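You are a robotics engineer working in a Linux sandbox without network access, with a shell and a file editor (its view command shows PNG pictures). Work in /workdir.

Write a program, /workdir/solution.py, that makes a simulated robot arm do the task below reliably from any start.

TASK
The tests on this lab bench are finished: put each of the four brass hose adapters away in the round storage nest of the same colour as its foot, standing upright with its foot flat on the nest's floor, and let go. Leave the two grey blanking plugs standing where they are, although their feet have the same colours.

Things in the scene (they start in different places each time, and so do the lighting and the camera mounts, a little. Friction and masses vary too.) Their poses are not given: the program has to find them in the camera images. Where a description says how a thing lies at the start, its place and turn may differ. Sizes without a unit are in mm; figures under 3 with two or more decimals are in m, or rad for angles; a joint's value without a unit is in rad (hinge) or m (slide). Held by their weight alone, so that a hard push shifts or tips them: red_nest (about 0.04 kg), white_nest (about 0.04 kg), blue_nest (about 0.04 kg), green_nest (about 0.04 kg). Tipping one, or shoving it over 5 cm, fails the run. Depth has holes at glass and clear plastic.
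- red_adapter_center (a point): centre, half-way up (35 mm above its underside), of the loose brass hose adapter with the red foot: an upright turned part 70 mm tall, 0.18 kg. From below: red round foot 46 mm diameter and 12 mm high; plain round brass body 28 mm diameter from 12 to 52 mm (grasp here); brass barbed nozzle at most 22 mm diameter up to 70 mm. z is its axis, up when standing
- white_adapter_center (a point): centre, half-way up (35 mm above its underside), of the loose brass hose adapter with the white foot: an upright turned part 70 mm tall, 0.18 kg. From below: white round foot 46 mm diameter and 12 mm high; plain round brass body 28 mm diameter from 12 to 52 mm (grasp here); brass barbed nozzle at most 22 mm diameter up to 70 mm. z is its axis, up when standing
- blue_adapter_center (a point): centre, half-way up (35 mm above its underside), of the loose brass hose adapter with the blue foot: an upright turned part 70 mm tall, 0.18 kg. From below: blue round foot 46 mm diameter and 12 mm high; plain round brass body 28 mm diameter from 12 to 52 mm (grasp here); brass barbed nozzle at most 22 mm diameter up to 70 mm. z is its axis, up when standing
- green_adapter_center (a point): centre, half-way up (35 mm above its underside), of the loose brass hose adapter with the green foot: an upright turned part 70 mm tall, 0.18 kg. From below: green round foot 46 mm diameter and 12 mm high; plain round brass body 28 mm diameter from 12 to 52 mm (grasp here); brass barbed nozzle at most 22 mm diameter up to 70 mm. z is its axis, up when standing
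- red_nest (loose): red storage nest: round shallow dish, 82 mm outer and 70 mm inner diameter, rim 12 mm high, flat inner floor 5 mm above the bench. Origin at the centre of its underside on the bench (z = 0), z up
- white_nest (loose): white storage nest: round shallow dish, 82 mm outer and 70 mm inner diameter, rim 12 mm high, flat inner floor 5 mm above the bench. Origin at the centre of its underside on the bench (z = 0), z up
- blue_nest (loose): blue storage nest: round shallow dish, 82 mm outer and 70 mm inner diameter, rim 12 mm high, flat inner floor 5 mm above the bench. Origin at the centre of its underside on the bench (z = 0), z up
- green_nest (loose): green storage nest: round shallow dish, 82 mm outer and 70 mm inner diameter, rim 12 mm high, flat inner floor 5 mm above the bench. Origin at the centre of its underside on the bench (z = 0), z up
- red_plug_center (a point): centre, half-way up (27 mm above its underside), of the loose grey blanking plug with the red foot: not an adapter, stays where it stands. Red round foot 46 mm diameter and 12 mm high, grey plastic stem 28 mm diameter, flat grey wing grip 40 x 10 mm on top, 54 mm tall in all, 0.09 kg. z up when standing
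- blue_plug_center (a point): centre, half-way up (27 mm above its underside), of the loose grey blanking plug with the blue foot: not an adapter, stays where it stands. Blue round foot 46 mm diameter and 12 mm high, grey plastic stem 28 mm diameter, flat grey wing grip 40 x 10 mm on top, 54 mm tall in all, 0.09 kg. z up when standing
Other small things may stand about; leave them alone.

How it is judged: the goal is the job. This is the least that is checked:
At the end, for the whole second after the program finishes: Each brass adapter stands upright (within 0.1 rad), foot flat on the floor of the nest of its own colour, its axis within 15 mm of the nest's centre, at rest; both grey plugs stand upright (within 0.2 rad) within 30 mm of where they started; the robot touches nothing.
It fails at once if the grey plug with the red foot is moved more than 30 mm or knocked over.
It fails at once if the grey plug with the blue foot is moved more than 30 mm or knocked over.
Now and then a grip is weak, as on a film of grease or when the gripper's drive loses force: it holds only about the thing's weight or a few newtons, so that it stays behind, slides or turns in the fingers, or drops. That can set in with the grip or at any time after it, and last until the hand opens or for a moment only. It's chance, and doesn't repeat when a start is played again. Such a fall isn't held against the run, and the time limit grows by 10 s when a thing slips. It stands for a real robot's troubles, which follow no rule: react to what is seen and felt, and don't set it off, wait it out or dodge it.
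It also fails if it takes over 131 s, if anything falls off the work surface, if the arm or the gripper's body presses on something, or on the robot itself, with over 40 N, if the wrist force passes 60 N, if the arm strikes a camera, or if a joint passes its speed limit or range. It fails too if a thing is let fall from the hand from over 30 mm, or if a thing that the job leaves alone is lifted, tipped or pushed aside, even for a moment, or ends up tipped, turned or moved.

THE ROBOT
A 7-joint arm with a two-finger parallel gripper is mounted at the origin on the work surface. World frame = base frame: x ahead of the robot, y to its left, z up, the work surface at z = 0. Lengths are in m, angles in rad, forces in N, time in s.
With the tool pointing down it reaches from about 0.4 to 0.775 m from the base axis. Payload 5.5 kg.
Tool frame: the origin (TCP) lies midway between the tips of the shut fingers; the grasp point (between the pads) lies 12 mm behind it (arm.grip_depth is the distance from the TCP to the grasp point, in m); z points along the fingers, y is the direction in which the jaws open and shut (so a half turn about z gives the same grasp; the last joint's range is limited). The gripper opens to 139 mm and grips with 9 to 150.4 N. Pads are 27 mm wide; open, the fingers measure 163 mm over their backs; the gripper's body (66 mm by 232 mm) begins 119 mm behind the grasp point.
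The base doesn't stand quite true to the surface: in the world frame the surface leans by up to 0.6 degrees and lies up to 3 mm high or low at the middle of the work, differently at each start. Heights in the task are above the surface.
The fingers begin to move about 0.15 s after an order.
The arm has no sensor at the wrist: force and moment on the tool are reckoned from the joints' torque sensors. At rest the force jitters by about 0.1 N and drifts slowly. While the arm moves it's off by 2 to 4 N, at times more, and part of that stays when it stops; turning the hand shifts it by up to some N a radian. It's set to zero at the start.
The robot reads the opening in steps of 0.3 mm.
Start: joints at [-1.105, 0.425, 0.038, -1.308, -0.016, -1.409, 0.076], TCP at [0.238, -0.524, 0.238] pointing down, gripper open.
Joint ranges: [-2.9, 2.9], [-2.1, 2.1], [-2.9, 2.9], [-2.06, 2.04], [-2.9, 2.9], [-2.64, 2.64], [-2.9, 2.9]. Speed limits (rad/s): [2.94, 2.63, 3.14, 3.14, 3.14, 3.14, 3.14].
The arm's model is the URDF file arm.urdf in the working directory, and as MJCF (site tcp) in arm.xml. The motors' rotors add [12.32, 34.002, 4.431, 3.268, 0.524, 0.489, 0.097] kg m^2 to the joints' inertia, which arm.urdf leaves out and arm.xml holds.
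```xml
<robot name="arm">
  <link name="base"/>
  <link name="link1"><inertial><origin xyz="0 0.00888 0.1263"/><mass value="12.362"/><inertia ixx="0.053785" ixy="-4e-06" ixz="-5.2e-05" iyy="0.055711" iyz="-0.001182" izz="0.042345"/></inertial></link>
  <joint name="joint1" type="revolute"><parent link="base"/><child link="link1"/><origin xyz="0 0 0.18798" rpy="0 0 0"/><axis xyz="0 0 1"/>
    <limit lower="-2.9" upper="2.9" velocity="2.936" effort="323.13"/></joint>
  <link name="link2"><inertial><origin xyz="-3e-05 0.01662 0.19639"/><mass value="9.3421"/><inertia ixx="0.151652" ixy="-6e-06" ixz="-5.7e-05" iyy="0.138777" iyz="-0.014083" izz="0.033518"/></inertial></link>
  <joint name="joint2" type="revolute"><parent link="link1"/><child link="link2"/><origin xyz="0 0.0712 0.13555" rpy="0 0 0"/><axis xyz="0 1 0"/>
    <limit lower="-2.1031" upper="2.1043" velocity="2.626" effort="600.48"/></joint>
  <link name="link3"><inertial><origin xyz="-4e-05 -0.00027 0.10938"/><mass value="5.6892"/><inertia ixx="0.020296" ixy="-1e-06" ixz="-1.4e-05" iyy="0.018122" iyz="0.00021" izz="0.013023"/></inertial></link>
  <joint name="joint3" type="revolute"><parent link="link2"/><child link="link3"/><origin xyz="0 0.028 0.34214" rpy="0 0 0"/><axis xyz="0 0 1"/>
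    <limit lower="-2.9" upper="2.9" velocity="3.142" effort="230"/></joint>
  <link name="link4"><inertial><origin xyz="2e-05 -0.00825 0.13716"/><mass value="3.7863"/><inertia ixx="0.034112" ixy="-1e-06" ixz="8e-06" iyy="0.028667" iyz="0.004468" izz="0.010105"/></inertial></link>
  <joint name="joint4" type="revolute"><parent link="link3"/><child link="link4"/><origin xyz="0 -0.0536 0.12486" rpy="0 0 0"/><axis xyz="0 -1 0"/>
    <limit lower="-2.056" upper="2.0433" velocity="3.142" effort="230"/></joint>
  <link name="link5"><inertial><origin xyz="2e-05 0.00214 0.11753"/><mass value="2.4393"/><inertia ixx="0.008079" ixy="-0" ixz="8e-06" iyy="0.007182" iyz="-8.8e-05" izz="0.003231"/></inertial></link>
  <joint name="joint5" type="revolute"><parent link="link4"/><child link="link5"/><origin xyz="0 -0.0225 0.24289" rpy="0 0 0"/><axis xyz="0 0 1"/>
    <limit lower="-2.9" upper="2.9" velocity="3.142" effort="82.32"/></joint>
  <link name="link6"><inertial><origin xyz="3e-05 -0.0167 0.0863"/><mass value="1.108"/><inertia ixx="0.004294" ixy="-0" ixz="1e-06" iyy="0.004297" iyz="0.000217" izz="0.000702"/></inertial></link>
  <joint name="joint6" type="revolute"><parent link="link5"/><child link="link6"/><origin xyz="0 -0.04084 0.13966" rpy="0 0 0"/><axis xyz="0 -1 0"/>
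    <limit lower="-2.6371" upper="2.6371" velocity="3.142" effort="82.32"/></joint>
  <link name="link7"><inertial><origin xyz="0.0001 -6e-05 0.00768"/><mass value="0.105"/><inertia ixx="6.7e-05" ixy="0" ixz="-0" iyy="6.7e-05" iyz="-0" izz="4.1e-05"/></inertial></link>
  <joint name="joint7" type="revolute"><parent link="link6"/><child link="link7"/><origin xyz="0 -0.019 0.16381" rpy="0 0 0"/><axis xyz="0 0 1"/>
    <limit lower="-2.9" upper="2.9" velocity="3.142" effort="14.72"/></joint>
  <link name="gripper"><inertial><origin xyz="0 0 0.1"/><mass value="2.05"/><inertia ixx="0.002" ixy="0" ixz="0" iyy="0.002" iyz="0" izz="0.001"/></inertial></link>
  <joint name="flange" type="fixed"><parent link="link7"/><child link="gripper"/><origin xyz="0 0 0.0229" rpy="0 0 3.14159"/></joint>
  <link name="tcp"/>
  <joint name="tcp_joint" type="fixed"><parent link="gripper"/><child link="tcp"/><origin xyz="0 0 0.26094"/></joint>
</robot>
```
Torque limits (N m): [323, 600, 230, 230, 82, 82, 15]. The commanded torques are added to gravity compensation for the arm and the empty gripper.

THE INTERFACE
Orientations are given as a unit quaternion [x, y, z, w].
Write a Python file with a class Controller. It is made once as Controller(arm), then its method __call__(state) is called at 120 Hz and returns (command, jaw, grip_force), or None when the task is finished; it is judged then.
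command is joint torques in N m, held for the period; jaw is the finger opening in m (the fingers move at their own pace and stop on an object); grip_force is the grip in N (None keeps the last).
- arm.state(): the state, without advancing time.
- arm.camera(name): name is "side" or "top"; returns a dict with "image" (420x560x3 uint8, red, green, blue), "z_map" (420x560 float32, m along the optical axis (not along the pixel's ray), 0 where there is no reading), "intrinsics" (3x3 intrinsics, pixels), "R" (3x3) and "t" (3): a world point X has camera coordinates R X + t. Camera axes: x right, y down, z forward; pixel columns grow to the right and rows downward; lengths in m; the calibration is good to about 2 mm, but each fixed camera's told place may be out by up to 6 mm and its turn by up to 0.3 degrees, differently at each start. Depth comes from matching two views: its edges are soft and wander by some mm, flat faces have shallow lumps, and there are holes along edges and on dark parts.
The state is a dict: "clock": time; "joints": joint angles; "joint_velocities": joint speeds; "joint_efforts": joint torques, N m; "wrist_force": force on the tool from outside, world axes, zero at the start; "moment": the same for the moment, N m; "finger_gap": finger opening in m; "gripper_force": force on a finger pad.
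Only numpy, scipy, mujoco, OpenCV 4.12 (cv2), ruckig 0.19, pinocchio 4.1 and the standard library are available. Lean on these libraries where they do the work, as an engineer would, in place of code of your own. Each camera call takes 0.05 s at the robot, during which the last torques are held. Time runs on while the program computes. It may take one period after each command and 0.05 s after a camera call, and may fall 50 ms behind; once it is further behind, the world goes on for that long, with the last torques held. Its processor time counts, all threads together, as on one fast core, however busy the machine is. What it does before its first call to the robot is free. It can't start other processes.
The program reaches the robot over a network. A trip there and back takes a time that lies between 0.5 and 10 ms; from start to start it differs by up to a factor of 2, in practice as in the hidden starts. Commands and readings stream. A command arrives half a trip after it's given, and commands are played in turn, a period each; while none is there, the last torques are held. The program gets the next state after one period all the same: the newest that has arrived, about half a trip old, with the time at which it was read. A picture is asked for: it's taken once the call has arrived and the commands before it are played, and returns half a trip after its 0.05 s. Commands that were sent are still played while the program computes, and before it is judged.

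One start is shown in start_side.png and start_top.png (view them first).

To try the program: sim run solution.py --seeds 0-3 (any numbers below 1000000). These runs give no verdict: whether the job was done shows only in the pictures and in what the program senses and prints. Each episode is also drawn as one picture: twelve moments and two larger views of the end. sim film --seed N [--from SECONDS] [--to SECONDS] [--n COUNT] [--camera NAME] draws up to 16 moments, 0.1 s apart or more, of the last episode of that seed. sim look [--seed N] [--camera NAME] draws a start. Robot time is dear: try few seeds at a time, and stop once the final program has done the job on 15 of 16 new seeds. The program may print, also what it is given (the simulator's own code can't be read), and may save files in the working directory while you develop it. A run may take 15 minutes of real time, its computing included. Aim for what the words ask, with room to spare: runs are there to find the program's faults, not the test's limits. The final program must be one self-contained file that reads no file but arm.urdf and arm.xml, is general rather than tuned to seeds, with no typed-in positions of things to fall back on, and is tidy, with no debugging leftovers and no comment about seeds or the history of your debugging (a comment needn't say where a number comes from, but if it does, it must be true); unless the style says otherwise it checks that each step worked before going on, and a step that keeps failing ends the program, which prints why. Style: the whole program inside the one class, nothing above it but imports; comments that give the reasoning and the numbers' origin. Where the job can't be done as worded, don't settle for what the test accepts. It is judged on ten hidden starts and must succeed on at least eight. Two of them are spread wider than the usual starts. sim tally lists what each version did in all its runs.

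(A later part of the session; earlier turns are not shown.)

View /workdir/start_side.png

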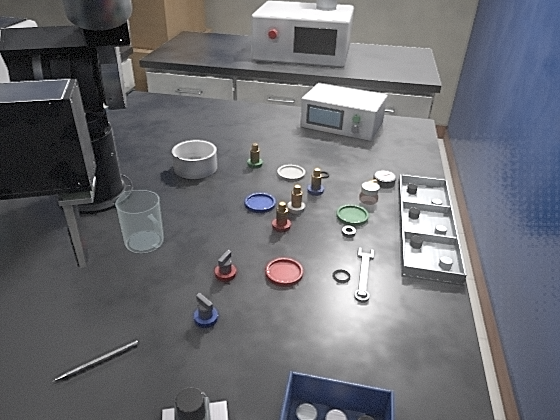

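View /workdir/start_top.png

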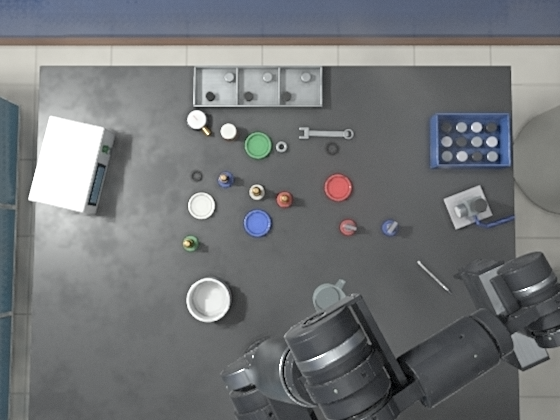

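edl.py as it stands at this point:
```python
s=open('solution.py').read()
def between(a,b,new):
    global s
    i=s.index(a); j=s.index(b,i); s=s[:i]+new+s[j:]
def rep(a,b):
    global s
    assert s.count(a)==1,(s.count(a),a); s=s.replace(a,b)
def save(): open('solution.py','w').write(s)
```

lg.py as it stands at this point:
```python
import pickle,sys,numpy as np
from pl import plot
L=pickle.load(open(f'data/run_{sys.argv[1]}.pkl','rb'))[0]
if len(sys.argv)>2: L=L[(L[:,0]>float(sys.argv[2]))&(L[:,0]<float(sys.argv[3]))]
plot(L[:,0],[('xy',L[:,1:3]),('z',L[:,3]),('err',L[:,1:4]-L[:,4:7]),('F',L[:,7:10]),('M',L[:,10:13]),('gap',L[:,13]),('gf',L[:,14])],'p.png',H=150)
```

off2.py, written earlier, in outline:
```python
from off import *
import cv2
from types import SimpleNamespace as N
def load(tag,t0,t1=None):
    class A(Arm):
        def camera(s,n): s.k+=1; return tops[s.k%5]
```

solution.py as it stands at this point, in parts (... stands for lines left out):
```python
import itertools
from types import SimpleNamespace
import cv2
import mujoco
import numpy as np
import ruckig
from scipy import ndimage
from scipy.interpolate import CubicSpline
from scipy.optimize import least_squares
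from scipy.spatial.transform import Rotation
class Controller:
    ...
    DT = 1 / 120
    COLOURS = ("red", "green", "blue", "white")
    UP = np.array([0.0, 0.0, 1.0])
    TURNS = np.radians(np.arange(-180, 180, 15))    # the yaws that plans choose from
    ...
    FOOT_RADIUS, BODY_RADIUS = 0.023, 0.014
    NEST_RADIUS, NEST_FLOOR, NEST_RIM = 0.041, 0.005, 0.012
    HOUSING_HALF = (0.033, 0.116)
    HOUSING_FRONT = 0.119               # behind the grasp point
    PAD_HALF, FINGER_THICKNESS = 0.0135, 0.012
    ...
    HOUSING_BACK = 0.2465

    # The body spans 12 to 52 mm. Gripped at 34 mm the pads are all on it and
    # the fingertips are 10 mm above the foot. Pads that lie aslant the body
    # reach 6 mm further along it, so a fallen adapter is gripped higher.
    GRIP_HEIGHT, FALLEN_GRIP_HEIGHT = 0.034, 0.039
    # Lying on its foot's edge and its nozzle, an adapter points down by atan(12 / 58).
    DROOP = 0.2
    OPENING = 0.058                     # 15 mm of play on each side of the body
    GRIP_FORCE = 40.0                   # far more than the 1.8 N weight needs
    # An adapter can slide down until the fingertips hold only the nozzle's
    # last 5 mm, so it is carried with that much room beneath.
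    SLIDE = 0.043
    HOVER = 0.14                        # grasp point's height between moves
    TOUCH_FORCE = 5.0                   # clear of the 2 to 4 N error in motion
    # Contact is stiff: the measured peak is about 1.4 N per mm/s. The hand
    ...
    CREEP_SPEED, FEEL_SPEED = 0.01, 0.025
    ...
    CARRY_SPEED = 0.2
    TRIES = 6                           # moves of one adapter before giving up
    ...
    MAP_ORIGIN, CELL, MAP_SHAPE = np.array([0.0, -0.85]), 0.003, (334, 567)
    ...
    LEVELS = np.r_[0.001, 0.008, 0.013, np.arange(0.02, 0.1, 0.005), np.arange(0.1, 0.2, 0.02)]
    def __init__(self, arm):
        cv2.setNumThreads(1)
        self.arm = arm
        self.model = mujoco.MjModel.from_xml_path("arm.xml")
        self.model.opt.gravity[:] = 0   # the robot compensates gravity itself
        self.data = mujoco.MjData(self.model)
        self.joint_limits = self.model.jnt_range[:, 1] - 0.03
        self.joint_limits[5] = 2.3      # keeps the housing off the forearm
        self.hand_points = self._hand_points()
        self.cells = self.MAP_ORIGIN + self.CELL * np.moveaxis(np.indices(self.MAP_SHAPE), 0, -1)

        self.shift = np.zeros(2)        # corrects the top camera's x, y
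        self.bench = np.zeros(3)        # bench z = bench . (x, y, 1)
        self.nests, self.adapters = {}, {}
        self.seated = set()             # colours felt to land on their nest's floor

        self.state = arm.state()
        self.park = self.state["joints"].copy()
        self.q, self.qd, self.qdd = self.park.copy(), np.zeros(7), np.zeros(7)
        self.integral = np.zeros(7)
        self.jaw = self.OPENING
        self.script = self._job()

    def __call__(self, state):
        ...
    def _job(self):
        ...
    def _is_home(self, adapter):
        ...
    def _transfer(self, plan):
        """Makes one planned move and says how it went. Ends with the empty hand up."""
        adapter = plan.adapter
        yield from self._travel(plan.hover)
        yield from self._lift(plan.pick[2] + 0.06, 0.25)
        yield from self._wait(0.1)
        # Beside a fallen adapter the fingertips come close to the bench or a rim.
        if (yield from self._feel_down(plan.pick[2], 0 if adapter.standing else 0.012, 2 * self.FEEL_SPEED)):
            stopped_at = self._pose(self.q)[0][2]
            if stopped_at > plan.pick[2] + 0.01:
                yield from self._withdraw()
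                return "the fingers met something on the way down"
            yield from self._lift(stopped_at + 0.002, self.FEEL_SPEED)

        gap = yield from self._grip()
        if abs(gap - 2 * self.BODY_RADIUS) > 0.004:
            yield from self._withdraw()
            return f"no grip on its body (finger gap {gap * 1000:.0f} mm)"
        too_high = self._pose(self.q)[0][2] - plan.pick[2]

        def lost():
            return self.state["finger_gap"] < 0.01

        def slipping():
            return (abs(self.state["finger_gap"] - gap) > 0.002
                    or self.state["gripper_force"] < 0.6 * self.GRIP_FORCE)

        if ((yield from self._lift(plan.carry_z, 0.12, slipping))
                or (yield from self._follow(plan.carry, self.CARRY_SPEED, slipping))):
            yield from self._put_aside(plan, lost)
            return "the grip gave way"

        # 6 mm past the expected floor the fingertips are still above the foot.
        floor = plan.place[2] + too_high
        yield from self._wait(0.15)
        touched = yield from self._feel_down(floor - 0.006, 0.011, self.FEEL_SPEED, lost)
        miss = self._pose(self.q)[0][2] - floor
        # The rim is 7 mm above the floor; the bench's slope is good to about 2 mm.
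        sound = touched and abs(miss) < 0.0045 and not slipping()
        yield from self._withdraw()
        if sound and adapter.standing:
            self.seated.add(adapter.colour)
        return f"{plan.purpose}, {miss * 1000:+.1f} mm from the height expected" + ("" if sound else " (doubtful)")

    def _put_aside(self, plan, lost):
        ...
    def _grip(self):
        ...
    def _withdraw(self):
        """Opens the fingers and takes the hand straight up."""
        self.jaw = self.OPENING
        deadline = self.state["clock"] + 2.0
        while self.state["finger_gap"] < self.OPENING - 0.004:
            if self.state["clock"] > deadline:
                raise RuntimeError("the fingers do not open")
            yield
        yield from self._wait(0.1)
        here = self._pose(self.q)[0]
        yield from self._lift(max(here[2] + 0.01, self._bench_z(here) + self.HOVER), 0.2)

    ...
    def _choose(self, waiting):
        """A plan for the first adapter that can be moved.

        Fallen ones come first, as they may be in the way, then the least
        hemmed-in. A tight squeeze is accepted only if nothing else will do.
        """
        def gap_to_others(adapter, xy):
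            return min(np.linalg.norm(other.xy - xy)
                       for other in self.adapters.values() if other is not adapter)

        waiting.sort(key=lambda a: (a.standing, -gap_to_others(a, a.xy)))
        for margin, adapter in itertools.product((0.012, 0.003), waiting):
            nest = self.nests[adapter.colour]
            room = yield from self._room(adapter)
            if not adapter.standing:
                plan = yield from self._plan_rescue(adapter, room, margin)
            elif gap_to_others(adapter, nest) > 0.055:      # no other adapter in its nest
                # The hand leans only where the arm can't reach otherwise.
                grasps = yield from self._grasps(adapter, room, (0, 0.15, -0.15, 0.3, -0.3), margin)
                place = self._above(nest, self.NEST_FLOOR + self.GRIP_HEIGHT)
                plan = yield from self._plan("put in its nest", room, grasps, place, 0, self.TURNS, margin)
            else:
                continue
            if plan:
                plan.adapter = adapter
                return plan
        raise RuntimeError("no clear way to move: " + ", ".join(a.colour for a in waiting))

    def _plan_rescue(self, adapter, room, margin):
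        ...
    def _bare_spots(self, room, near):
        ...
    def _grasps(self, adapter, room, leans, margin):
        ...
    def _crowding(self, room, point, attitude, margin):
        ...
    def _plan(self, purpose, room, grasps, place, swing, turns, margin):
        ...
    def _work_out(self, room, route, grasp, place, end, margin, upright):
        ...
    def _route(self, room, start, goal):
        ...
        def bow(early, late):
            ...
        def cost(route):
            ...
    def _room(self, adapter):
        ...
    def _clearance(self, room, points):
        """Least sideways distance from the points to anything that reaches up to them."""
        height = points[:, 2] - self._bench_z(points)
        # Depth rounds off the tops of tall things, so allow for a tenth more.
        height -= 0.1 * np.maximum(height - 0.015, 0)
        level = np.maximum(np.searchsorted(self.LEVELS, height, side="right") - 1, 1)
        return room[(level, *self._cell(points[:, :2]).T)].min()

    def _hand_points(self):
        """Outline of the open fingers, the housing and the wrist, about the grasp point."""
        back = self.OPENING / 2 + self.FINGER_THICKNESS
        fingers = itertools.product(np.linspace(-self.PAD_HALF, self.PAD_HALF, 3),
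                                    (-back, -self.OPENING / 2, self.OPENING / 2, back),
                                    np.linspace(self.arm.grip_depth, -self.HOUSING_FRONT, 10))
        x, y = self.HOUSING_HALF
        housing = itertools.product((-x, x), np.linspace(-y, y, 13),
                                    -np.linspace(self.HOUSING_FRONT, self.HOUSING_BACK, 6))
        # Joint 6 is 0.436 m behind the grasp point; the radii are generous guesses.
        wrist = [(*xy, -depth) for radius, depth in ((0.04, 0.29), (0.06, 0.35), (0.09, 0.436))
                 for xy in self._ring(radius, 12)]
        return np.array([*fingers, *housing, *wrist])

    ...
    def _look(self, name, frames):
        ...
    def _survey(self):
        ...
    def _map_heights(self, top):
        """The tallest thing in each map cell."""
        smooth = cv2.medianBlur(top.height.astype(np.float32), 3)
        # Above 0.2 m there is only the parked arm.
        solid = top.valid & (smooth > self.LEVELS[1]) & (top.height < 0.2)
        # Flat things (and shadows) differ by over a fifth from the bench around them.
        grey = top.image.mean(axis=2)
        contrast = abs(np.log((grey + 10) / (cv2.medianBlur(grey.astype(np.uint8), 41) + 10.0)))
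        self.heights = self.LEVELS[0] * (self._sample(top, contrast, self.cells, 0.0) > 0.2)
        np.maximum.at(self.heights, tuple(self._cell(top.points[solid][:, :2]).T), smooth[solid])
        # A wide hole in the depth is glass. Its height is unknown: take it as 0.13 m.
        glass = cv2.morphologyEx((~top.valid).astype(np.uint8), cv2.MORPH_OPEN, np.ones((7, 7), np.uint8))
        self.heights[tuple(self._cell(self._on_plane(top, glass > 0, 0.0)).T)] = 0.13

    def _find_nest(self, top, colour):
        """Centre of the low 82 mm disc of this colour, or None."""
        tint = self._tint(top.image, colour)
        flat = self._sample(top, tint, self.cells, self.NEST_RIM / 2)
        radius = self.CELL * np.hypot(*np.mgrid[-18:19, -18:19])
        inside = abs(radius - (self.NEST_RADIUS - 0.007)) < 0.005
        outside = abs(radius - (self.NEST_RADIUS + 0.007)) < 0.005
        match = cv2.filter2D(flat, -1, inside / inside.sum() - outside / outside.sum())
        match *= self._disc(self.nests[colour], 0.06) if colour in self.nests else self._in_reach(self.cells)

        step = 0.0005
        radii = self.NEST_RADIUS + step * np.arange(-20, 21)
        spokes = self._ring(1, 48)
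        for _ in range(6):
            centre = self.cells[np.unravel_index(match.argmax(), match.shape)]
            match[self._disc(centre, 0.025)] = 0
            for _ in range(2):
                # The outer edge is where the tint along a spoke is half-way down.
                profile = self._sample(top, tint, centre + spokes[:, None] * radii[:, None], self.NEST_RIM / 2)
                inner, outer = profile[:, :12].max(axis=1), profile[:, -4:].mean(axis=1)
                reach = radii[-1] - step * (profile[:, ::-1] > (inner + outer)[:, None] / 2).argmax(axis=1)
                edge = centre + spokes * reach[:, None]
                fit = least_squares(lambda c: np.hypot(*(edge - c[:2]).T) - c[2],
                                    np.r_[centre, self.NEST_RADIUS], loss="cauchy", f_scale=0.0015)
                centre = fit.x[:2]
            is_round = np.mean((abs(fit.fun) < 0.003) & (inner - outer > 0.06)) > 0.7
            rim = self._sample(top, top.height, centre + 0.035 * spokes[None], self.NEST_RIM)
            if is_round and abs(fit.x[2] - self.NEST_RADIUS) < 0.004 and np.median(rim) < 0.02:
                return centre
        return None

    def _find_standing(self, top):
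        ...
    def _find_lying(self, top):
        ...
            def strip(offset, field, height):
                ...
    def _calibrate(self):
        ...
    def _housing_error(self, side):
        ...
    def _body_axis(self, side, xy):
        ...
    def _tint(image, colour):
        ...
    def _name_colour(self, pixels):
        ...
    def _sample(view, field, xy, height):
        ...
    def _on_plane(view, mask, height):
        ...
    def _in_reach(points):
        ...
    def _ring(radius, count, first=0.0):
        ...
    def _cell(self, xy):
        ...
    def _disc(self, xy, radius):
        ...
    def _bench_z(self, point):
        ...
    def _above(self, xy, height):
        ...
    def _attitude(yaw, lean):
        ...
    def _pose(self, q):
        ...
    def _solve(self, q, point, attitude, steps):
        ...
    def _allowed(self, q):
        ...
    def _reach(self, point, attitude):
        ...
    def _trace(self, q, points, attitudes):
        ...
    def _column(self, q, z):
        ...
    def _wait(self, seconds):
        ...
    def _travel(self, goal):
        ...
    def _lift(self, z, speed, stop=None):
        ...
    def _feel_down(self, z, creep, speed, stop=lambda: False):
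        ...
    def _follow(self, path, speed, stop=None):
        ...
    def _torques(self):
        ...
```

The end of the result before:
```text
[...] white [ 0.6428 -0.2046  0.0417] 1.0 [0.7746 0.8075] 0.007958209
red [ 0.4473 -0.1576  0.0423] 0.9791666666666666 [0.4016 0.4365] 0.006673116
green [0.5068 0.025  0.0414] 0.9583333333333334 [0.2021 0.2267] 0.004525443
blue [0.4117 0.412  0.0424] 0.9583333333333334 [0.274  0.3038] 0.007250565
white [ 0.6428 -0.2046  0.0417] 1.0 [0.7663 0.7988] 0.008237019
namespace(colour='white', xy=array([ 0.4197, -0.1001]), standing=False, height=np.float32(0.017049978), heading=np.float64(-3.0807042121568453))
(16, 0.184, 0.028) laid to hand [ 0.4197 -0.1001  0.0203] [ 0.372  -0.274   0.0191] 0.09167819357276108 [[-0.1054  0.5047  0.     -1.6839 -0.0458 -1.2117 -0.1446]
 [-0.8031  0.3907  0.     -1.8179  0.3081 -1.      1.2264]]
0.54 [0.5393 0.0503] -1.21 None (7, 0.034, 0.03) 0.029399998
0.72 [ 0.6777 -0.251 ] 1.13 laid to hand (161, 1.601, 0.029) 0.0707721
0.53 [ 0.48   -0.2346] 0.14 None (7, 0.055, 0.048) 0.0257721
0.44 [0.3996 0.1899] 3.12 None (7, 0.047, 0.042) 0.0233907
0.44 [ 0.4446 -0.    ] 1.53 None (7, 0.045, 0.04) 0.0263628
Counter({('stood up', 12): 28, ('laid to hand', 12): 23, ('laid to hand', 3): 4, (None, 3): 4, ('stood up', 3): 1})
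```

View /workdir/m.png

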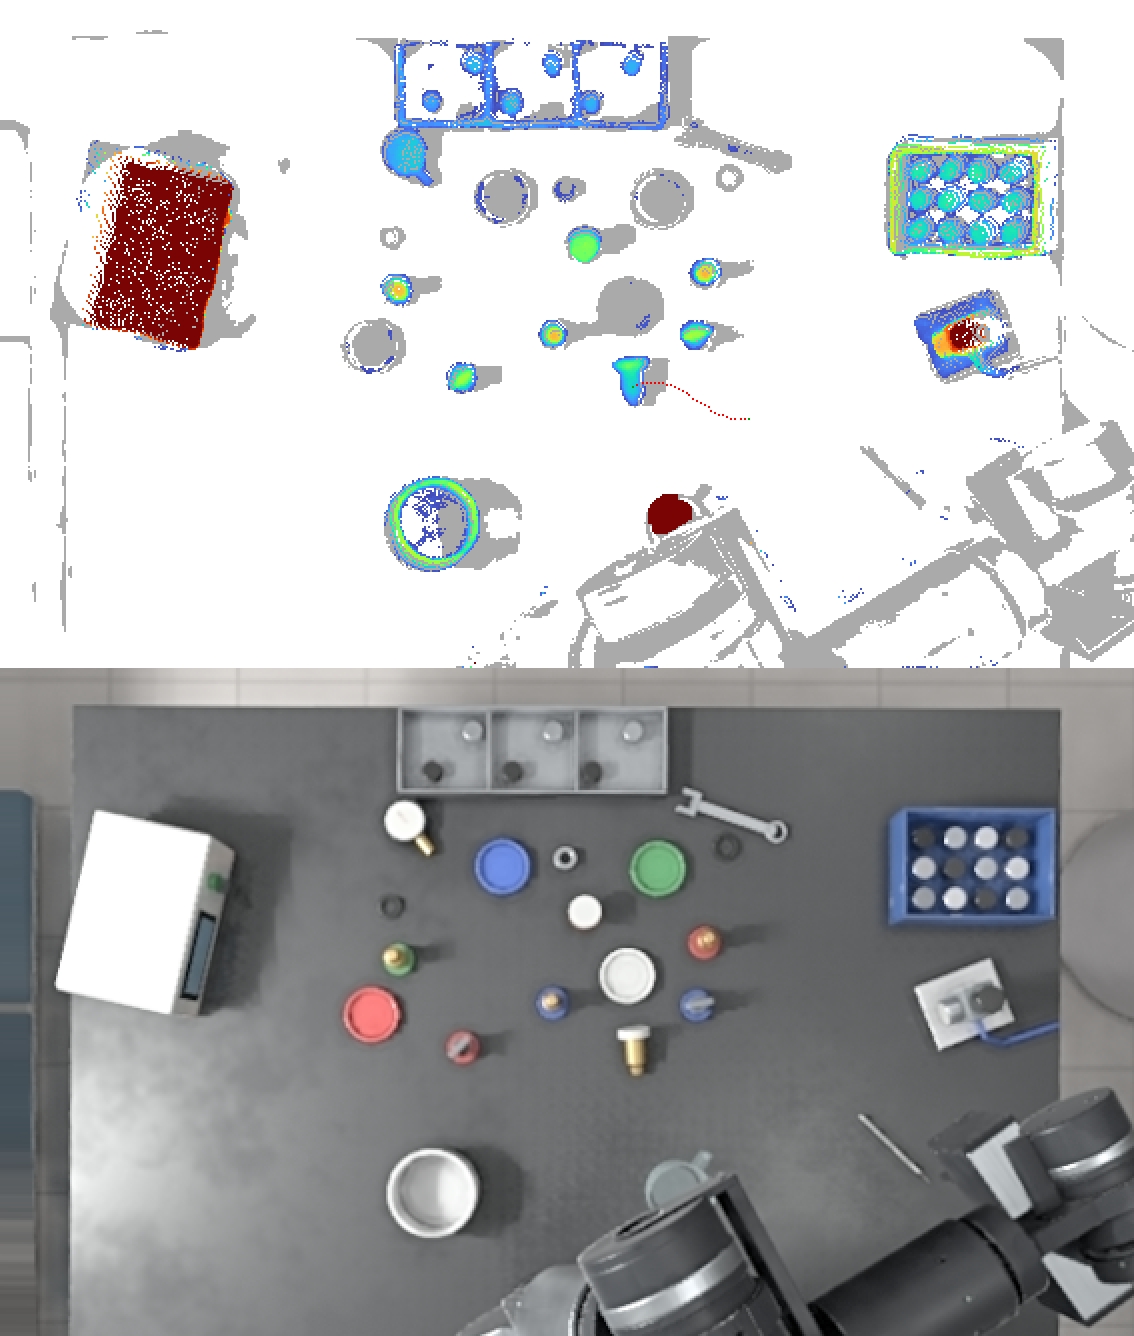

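```bash
cd /workdir; cat > ed.py <<'E'
from edl import *
rep('''    OPENING = 0.058                     # 15 mm of play on each side of the body
''','''    # Finger opening and the room to keep from other things, in order of choice:
    # 15 mm of play on each side of the body, or as little as 6 mm in a tight spot.
    FITS = ((0.058, 0.012), (0.046, 0.010), (0.040, 0.003))
''')
rep('''        self.hand_points = self._hand_points()
''','''        self._set_opening(self.FITS[0][0])
''')
rep("        self.jaw = self.OPENING\n        self.script","        self.jaw = self.opening\n        self.script")
rep('''        for margin, adapter in itertools.product((0.012, 0.003), waiting):
''','''        for (opening, margin), adapter in itertools.product(self.FITS, waiting):
            self._set_opening(opening)
''')
rep('''        adapter = plan.adapter
        yield from self._travel''','''        adapter = plan.adapter
        self.jaw = self.opening
        yield from self._travel''')
rep('''    def _hand_points(self):
        """Outline of the open fingers, the housing and the wrist, about the grasp point."""
        back = self.OPENING / 2''','''    def _set_opening(self, opening):
        """Fixes how far the fingers open, and so the hand's outline about the grasp point."""
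        self.opening = opening
        back = opening / 2''')
rep("(-back, -self.OPENING / 2, self.OPENING / 2, back)","(-back, -opening / 2, opening / 2, back)")
rep("        return np.array([*fingers, *housing, *wrist])","        self.hand_points = np.array([*fingers, *housing, *wrist])")
import edl
edl.s=edl.s.replace("self.OPENING","self.opening")
between("        # A wide hole in the depth is glass.","    def _find_nest",'''        # A wide hole in the depth is glass. Its height is unknown and its rim
        # hardly shows, so it is taken as 0.13 m tall and 5 pixels (15 mm) wider.
        glass = cv2.erode((~top.valid).astype(np.uint8), np.ones((7, 7), np.uint8))
        glass = cv2.dilate(glass, cv2.getStructuringElement(cv2.MORPH_ELLIPSE, (17, 17)))
        self.heights[tuple(self._cell(self._on_plane(top, glass > 0, 0.0)).T)] = 0.13

''')
save()
E
python ed.py
python - <<'E'
s=open('/workdir/wrap.txt').read()
s=s.replace("            pickle.dump((np.array(s.log),s.shots,","            pickle.dump((np.array(s.log),[x for x in s.shots if x[1]=='top'][:35],")
s=s.replace("s.tag); ","s.tag); ").replace(",'slow',s.slow[:12]","")
s=s.replace("'shift',(s.shift*1000).round(1),'bench',s.bench.round(4)","s.opening,len(p.stops)")
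open('/workdir/wrap.txt','w').write(s)
open('/workdir/tip.txt','w').write('''
Logged=Controller
class Controller(Logged):
    tipped=False
    def _transfer(s,p):
        if s.tipped: return (yield from Logged._transfer(s,p))
        s.tipped=True
        rng=np.random.default_rng(int(abs(p.pick[0])*1e3))
        yield from s._travel(p.hover); yield from s._lift(p.pick[2],.1); yield from s._grip(); yield from s._lift(p.carry_z,.12)
        k=WHERE
        yield from s._follow(p.carry[:k+1],.2)
        pt,R=s._pose(s.q)
        for _ in range(50):
            yaw0=np.arctan2(-R[0,1],R[1,1]); dy=rng.uniform(-2,2); ln=rng.choice([-.8,.8])
            path=s._trace(s.q,np.linspace(pt,pt+[0,0,.02],20),[s._attitude(yaw0+dy*u,ln*u) for u in np.linspace(0,1,20)])
            if path is not None and s._column(path[-1],.03) is not None: break
        yield from s._follow(path,.2); yield from s._feel_down(.03,0,.02); yield from s._withdraw()
        return 'TIPPED ON PURPOSE'
''')
E
(cat solution.py wrap.txt; sed 's/WHERE/min([i for i in p.stops if i>0],key=lambda i:abs(i-10))/' tip.txt) > dev.py; time sim run dev.py --seeds 2-4
```

```text
seed 2: ran (96.52 s, 1.73 s of it while the program computed)
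  peaks (forces smoothed over 0.04 s; joint_speed as a share of its limit): {'wrist_N': 21.29, 'joint_speed': 0.48}
  printed:
      survey 0.8 {'white': [-22.4, 227.3], 'blue': [94.3, -153.0], 'green': [103.3, 287.6], 'red': [-157.2, -122.5]}
      housing [5.6 2.7 2.9]
      housing [5.5 1.9 3.5]
    17.4 s, white adapter: TIPPED ON PURPOSE
      survey 20.5 {'white': ('lying', [0.673, -0.122], np.float64(-2.76), 0.017), 'blue': [94.4, -153.2], 'green': [102.3, 286.5], 'red': [-157.9, -123.3]}
      plan white [ 0.673  -0.1221  0.0201] [ 0.636  -0.037   0.0361] carry 0.089 tilt [40, 61] 0.058 2
    34.3 s, white adapter: stood up, -0.1 mm from the height expected
      survey 36.9 {'white': [-28.8, 233.3], 'blue': [94.5, -153.0], 'green': [102.1, 287.2], 'red': [-158.0, -123.0]}
      plan white [ 0.6303 -0.0464  0.031 ] [ 0.6591 -0.2797  0.0343] carry 0.089 tilt [0, 0] 0.058 8
    49.3 s, white adapter: put in its nest, +0.0 mm from the height expected
      survey 51.3 {'white': [2.8, 1.2], 'blue': [94.3, -153.0], 'green': [102.7, 287.6], 'red': [-157.4, -122.2]}
      plan green [0.4912 0.0792 0.0312] [ 0.3885 -0.2084  0.0335] carry 0.089 tilt [0, 0] 0.058 5
    64.0 s, green adapter: put in its nest, +0.5 mm from the height expected
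      survey 65.8 {'white': [3.3, 1.7], 'blue': [93.5, -153.2], 'red': [-157.9, -122.6], 'green': [-4.0, -0.0]}
      plan red [0.3962 0.1556 0.0313] [0.554  0.2782 0.0381] carry 0.091 tilt [9, 9] 0.058 18
    78.2 s, red adapter: put in its nest, -0.7 mm from the height expected
      survey 81.3 {'white': [3.2, 1.7], 'blue': [93.9, -151.2], 'red': [0.6, -5.8], 'green': [-4.0, -0.1]}
      plan blue [ 0.5953 -0.1819  0.0298] [ 0.5014 -0.0308  0.0354] carry 0.088 tilt [0, 0] 0.058 16
    92.9 s, blue adapter: put in its nest, +0.1 mm from the height expected
      survey 95.1 {'white': [3.5, 1.6], 'red': [0.7, -5.7], 'blue': [-1.2, -1.9], 'green': [-4.4, -0.5]}
    All four adapters stand in their nests (95.1 s).
      tag 0.0351
seed 3: ran (92.88 s, 1.21 s of it while the program computed)
  peaks (forces smoothed over 0.04 s; joint_speed as a share of its limit): {'wrist_N': 14.66, 'joint_speed': 0.45}
  printed:
      survey 0.8 {'red': [147.8, -354.4], 'white': [-167.0, 418.8], 'green': [-87.3, 88.1], 'blue': [-266.5, -519.4]}
      housing [ 2.2  2.  -2.1]
      housing [ 2.2  2.1 -2.2]
    18.3 s, blue adapter: TIPPED ON PURPOSE
      survey 20.1 {'red': [148.2, -354.8], 'white': [-166.9, 417.5], 'green': [-86.8, 88.7], 'blue': [-264.0, -518.9]}
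      plan blue [ 0.3699 -0.3999  0.0282] [0.6339 0.1189 0.0349] carry 0.088 tilt [0, 0] 0.058 15
    33.9 s, blue adapter: put in its nest, +2.3 mm from the height expected
      survey 36.5 {'blue': [-5.2, -2.8], 'red': [147.9, -354.6], 'white': [-167.2, 417.8], 'green': [-87.6, 88.6]}
      plan white [0.4531 0.1397 0.028 ] [ 0.6203 -0.278   0.0355] carry 0.089 tilt [0, 0] 0.058 18
    50.5 s, white adapter: put in its nest, -2.1 mm from the height expected
      survey 52.4 {'blue': [-4.2, -2.8], 'white': [1.0, -0.5], 'red': [147.9, -354.5], 'green': [-87.1, 87.8]}
      plan red [ 0.5142 -0.0158  0.0289] [0.3663 0.3387 0.0317] carry 0.087 tilt [0, 0] 0.058 24
    65.2 s, red adapter: put in its nest, +1.6 mm from the height expected
      survey 68.3 {'blue': [-5.5, -2.9], 'white': [0.4, -1.2], 'green': [-87.8, 88.6], 'red': [3.3, -4.3]}
      plan green [ 0.4194 -0.1174  0.0281] [ 0.5073 -0.206   0.0342] carry 0.087 tilt [9, 9] 0.058 2
    76.2 s, green adapter: the grip gave way
      survey 78.2 {'blue': [-5.2, -3.3], 'white': [0.9, -0.7], 'green': [-83.1, 87.5], 'red': [4.0, -4.4]}
      plan green [ 0.4242 -0.1185  0.0282] [ 0.5072 -0.206   0.0342] carry 0.087 tilt [0, 0] 0.058 2
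    89.6 s, green adapter: put in its nest, -0.5 mm from the height expected
      survey 91.5 {'blue': [-5.4, -3.0], 'white': [0.5, -1.8], 'green': [0.9, -0.3], 'red': [3.7, -4.7]}
    All four adapters stand in their nests (91.5 s).
      tag 0.0161
seed 4: ran (120.18 s, 1.7 s of it while the program computed)
  peaks (forces smoothed over 0.04 s; joint_speed as a share of its limit): {'wrist_N': 21.37, 'joint_speed': 0.45}
  printed:
      survey 1.0 {'green': [151.2, -507.5], 'red': [114.7, 157.9], 'white': [17.9, 259.9], 'blue': [-223.1, 287.8]}
      housing [-3.1 -2.2  2.9]
      housing [-3.5 -2.6  2.9]
    17.5 s, green adapter: TIPPED ON PURPOSE
      survey 20.6 {'green': ('lying', [0.579, -0.065], np.float64(0.75), np.float32(0.018)), 'red': [115.2, 156.3], 'white': [17.8, 259.1], 'blue': [-233.6, 284.0]}
      plan green [ 0.5788 -0.0647  0.0225] [ 0.633  -0.166   0.0373] carry 0.091 tilt [50, 51] 0.058 2
    34.6 s, green adapter: stood up, +9.5 mm from the height expected (doubtful)
      survey 36.8 {'green': [135.3, -455.9], 'red': [114.4, 157.8], 'white': [18.4, 260.0], 'blue': [-234.4, 283.9]}
      plan green [ 0.6298 -0.1599  0.0323] [0.4944 0.2959 0.0385] carry 0.092 tilt [0, 0] 0.058 15
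    44.5 s, green adapter: the grip gave way
      survey 46.7 {'green': [134.7, -456.5], 'red': [114.3, 156.3], 'white': [18.1, 259.5], 'blue': [-233.9, 284.1]}
      plan green [ 0.629  -0.1606  0.0323] [0.4943 0.2959 0.0385] carry 0.092 tilt [0, 0] 0.058 15
    60.2 s, green adapter: put in its nest, -1.3 mm from the height expected
      survey 63.2 {'red': [114.4, 157.9], 'white': [17.9, 259.8], 'green': [3.5, -0.2], 'blue': [-234.0, 283.5]}
      plan red [0.5644 0.1631 0.0329] [0.45   0.0052 0.0388] carry 0.092 tilt [0, 0] 0.058 15
    75.7 s, red adapter: put in its nest, -0.0 mm from the height expected
      survey 78.0 {'white': [17.9, 259.1], 'green': [4.1, -0.7], 'red': [2.9, -0.0], 'blue': [-233.5, 282.9]}
      plan blue [0.4139 0.2373 0.0341] [ 0.6474 -0.0455  0.0372] carry 0.092 tilt [0, 0] 0.058 21
    91.5 s, blue adapter: put in its nest, +0.9 mm from the height expected
      survey 93.9 {'blue': [-4.9, -0.3], 'white': [18.6, 258.7], 'green': [4.1, -0.3], 'red': [3.6, -0.1]}
      plan white [0.547  0.0373 0.033 ] [ 0.5284 -0.2214  0.0381] carry 0.091 tilt [0, 0] 0.058 10
    102.0 s, white adapter: the grip gave way
      survey 104.5 {'blue': [-5.3, -0.5], 'white': [18.0, 258.5], 'green': [3.8, -0.9], 'red': [3.1, -0.2]}
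      plan white [0.5464 0.037  0.033 ] [ 0.5284 -0.2215  0.0381] carry 0.091 tilt [0, 0] 0.058 9
    116.8 s, white adapter: put in its nest, +0.4 mm from the height expected
      survey 118.8 {'blue': [-5.3, -0.9], 'white': [-0.7, 2.4], 'green': [4.4, -0.8], 'red': [2.5, -0.5]}
    All four adapters stand in their nests (118.8 s).
      tag 0.0118
seed 2 drawn, picture: /workdir/pics/film_10_2.png
seed 3 drawn, picture: /workdir/pics/film_10_3.png
seed 4 drawn, picture: /workdir/pics/film_10_4.png
3 run

real	4m11.706s
user	0m0.069s
sys	0m0.016s
```

```bash
cd /workdir; python lg.py 0.0161 70.5 77; cp p.png p1.png; python lg.py 0.0118 39.5 45; cp p.png p2.png; python lg.py 0.0118 97 103; cp p.png p3.png;  python lg.py 0.0118 22 35; python -c "
import cv2,numpy as np
f=lambda n:cv2.resize(cv2.imread(n),(950,700),interpolation=cv2.INTER_AREA)
cv2.imwrite('m.png',np.vstack([np.hstack([f('p1.png'),f('p2.png')]),np.hstack([f('p3.png'),f('p.png')])]))"; sim film --seed 4 --from 12 --to 34.5 --n 16 --camera side
```

View /workdir/m.png

View /workdir/pics/film_10_4.png

```text
picture: /workdir/pics/part_2_4.png
```

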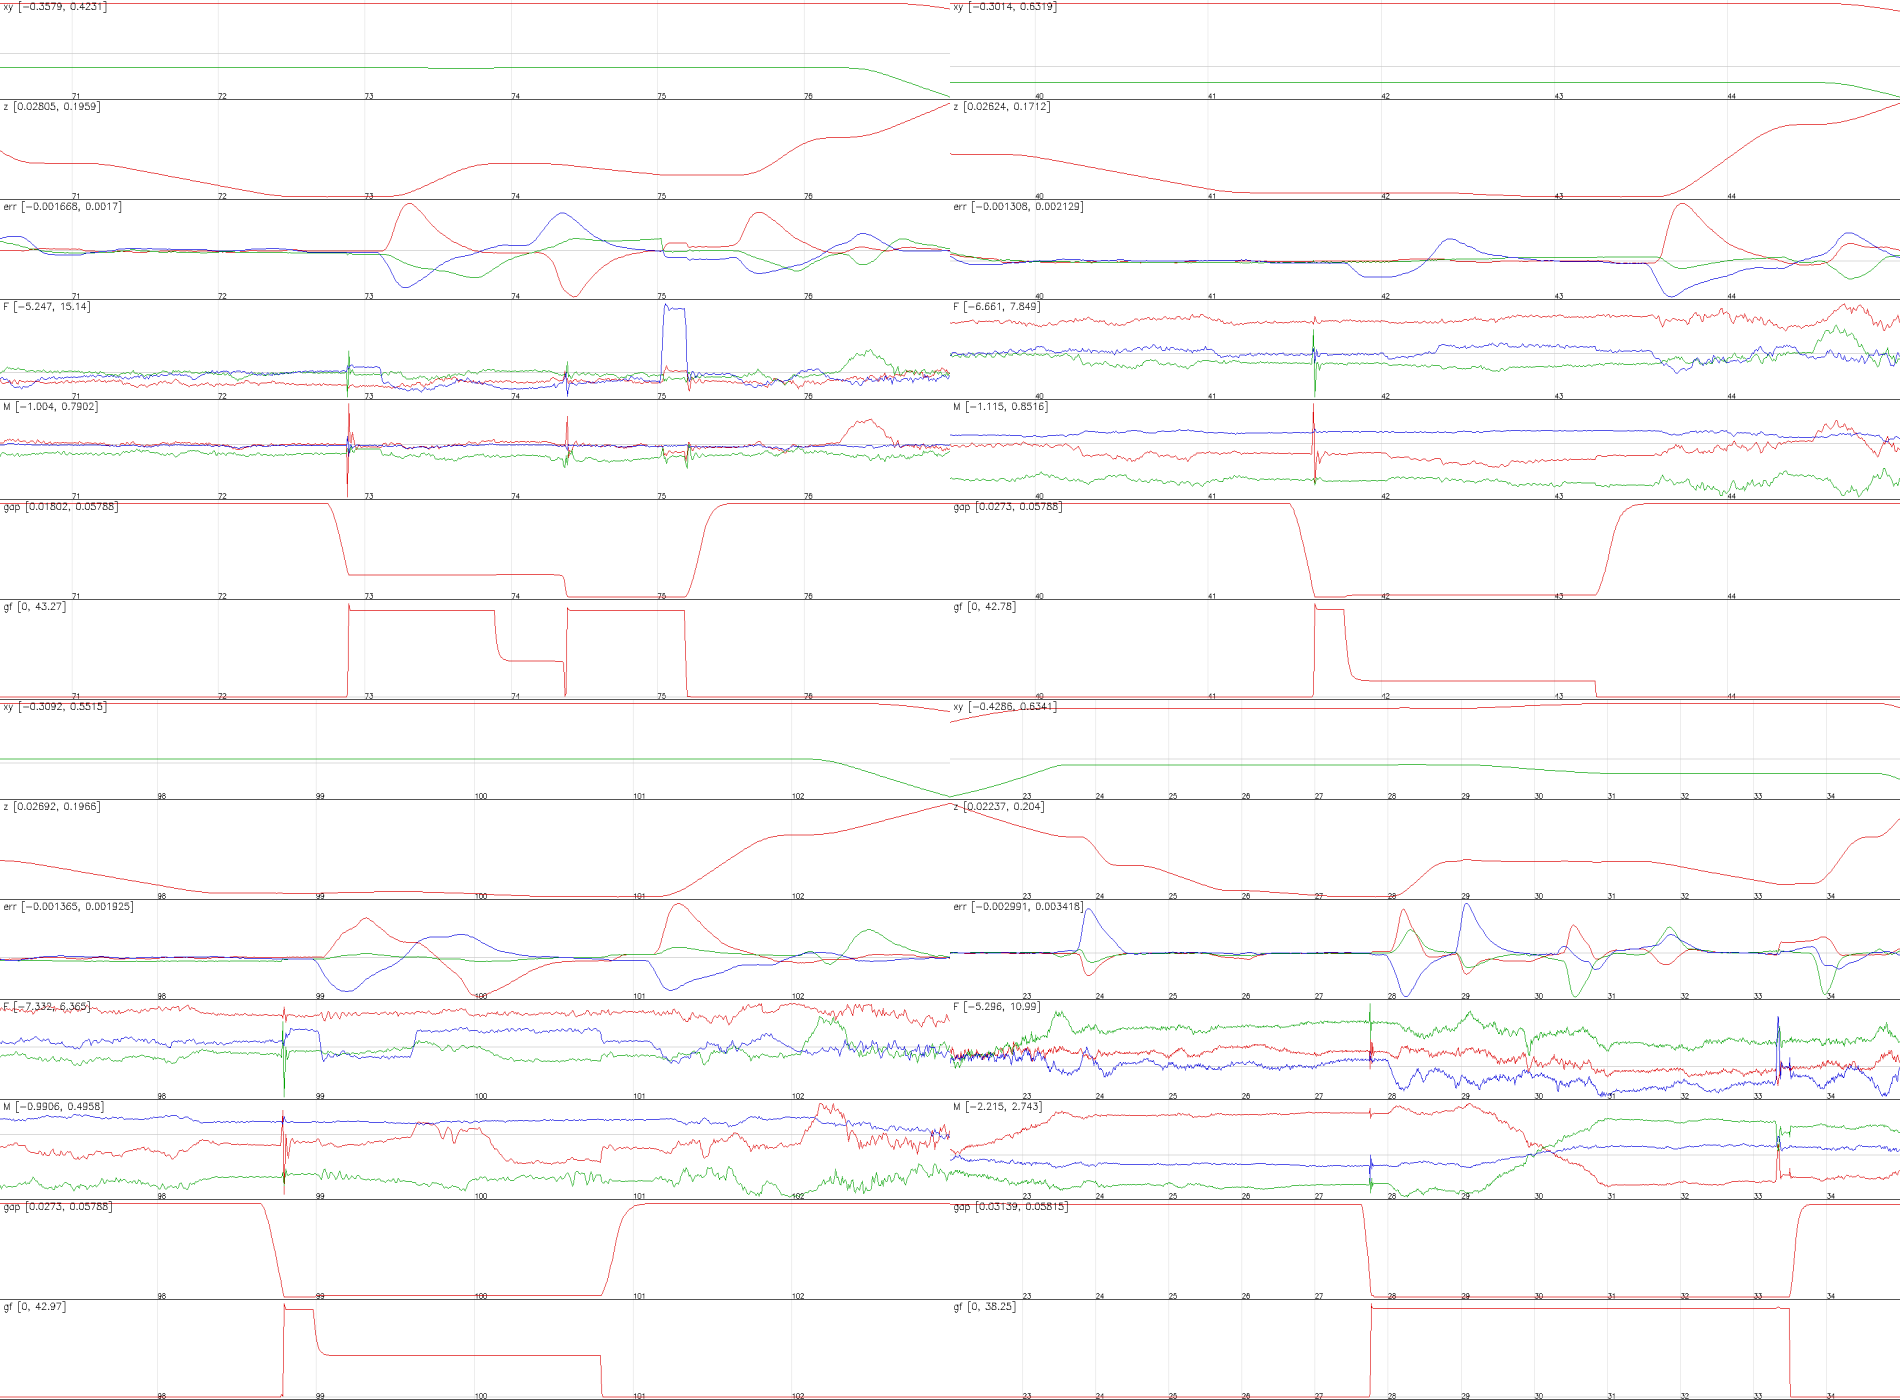

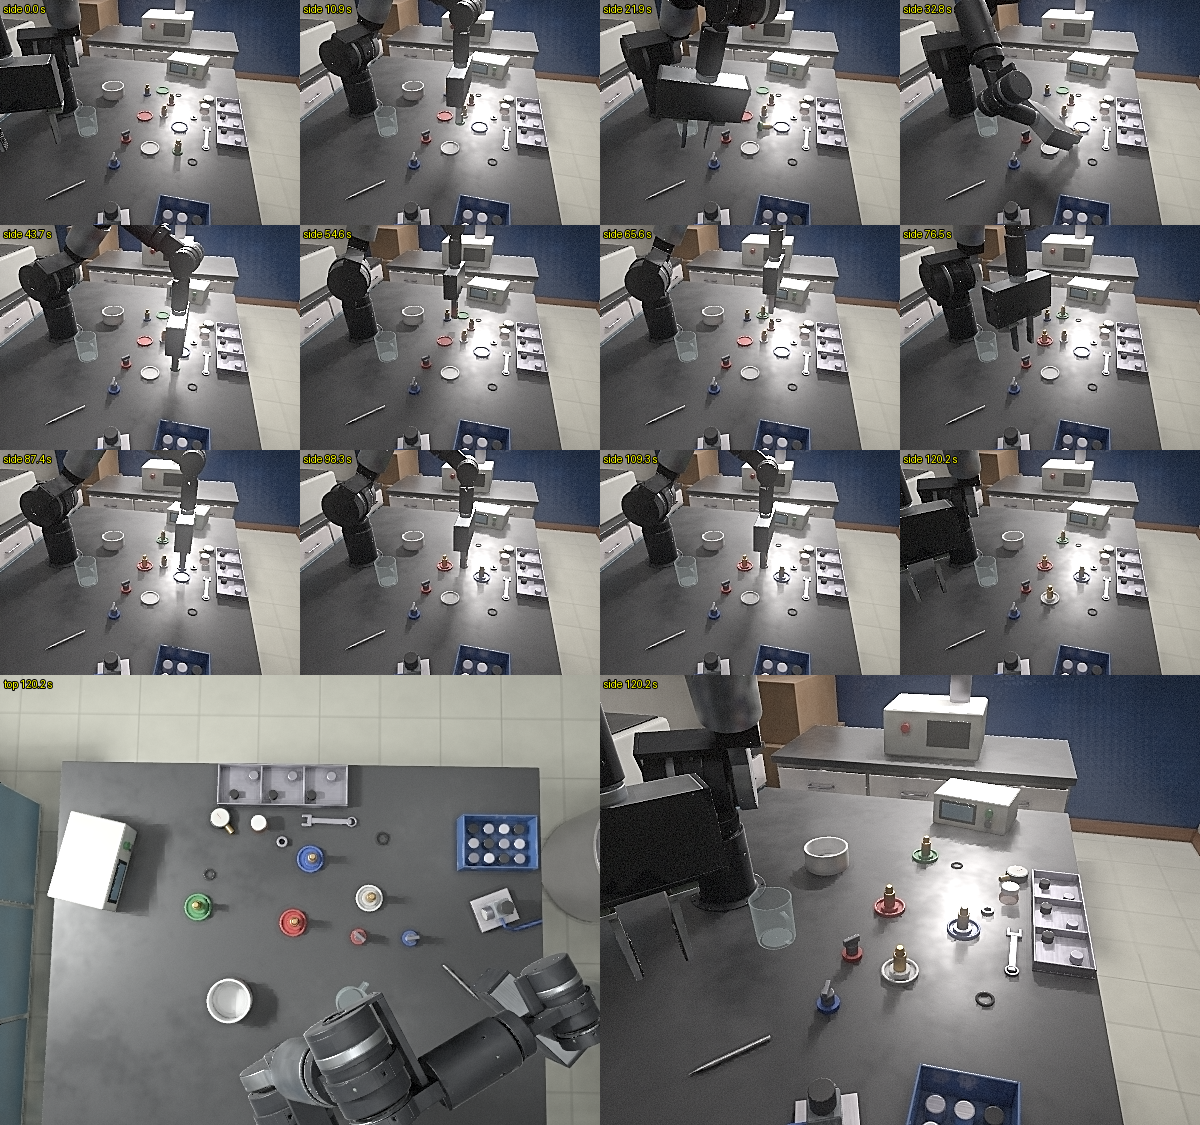

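```bash
cd /workdir; cat > acc.py <<'E'
from off2 import *
from scipy.optimize import least_squares
def foot(c,top,a):
    tint=c._tint(top.image,a.colour); centre=a.xy.copy(); step=.0005
    radii=.023+step*np.arange(-9,19); 
    tw=np.angle(complex(*(top.eye[:2]-a.xy))); ang=tw+np.linspace(-2.2,2.2,40); spokes=np.c_[np.cos(ang),np.sin(ang)]
    if a.colour=='white': f=tint
    else: f=np.ptp(top.image,axis=2)/(top.image.max(2)+20)
    for _ in range(3):
        p=c._sample(top,f,centre+spokes[:,None]*radii[:,None],.009)
        inner,outer=p[:,:8].max(1),p[:,-4:].mean(1)
        reach=radii[-1]-step*(p[:,::-1]>(inner+outer)[:,None]/2).argmax(1)
        e=centre+spokes*reach[:,None]
        fit=least_squares(lambda x:np.hypot(*(e-x[:2]).T)-x[2],np.r_[centre,.023],loss='cauchy',f_scale=.0015); centre=fit.x[:2]
    return fit.x
D=[]
for tag in ('a','0.0036','0.0351','0.0161','0.0118'):
    c=load(tag,0)
    for a in c.adapters.values():
        f=foot(c,c.top,a); D.append(np.r_[a.xy-c.top.eye[:2],a.xy-f[:2]]); print(tag,a.colour,(a.xy-c.top.eye[:2]).round(2),((a.xy-f[:2])*1000).round(1),round(f[2]*1000,1))
D=np.array(D); print(D[:,2:].mean(0),D[:,2:].std(0),[np.polyfit(D[:,i],D[:,2+i],1) for i in (0,1)])
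ims=[]
for tag,t,k in (('a',18,'white'),('0.0351',18,'white'),('0.0118',18,'green')):
    c=load(tag,t); a=c.adapters[k]; u=np.array([np.cos(a.heading),np.sin(a.heading)]); v=np.array([-u[1],u[0]])
    g=np.mgrid[-200:200,-200:200]*.0003; xy=a.xy+g[1][...,None]*u+g[0][...,None]*v
    I=c._sample(c.top,c.top.image,xy,.02)[...,::-1].astype('u1').copy(); H=cv2.applyColorMap(np.clip(c._sample(c.top,c.top.height,xy,.025)/.05*255,0,255).astype('u1'),cv2.COLORMAP_TURBO)
    for J in (I,H):
        for s0,s1,r in((0,12,23),(12,52,14),(52,70,11)): cv2.rectangle(J,(int(200+(s0-39)/.3),int(200-r/.3)),(int(200+(s1-39)/.3),int(200+r/.3)),(255,0,255))
    ims.append(np.vstack([I,H]))
cv2.imwrite('m.png',np.hstack(ims))
E
python acc.py
```

View /workdir/m.png

```text
a red [ 0.2  -0.17] [2.  0.4] 26.2
a green [0.18 0.29] [2.4 0.2] 26.1
a blue [0.11 0.05] [-1.4 -2.4] 27.6
a white [-0.03 -0.25] [0.9 1.7] 23.5
0.0036 white [ 0.13 -0.35] [1.8 2.5] 23.9
0.0036 red [ 0.11 -0.06] [-1.1  0.4] 26.6
0.0036 green [ 0.04 -0.23] [1.3 0.4] 26.7
0.0036 blue [0.04 0.12] [0.1 2.7] 27.7
0.0351 white [ 0.26 -0.04] [-0.1  0.2] 23.5
0.0351 blue [ 0.22 -0.17] [1.2 2.3] 27.8
0.0351 green [0.12 0.09] [2.3 2.1] 26.8
0.0351 red [0.02 0.17] [ 1.7 -0.2] 26.0
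0.0161 red [0.13 0.  ] [-0.9  1. ] 26.4
0.0161 white [0.07 0.16] [-0.1 -0.8] 23.8
0.0161 green [ 0.04 -0.1 ] [1.5 2.2] 27.1
0.0161 blue [-0.01 -0.38] [2.2 2.9] 27.6
0.0118 green [ 0.26 -0.18] [0.6 1.7] 26.6
0.0118 red [0.18 0.19] [-0.9 -0.3] 26.2
0.0118 white [0.16 0.07] [0.1 0.6] 23.8
0.0118 blue [0.03 0.27] [ 1.1 -3.3] 26.9
[0.0007 0.0007] [0.0012 0.0016] [array([-0.0023,  0.001 ]), array([-0.005 ,  0.0006])]
```

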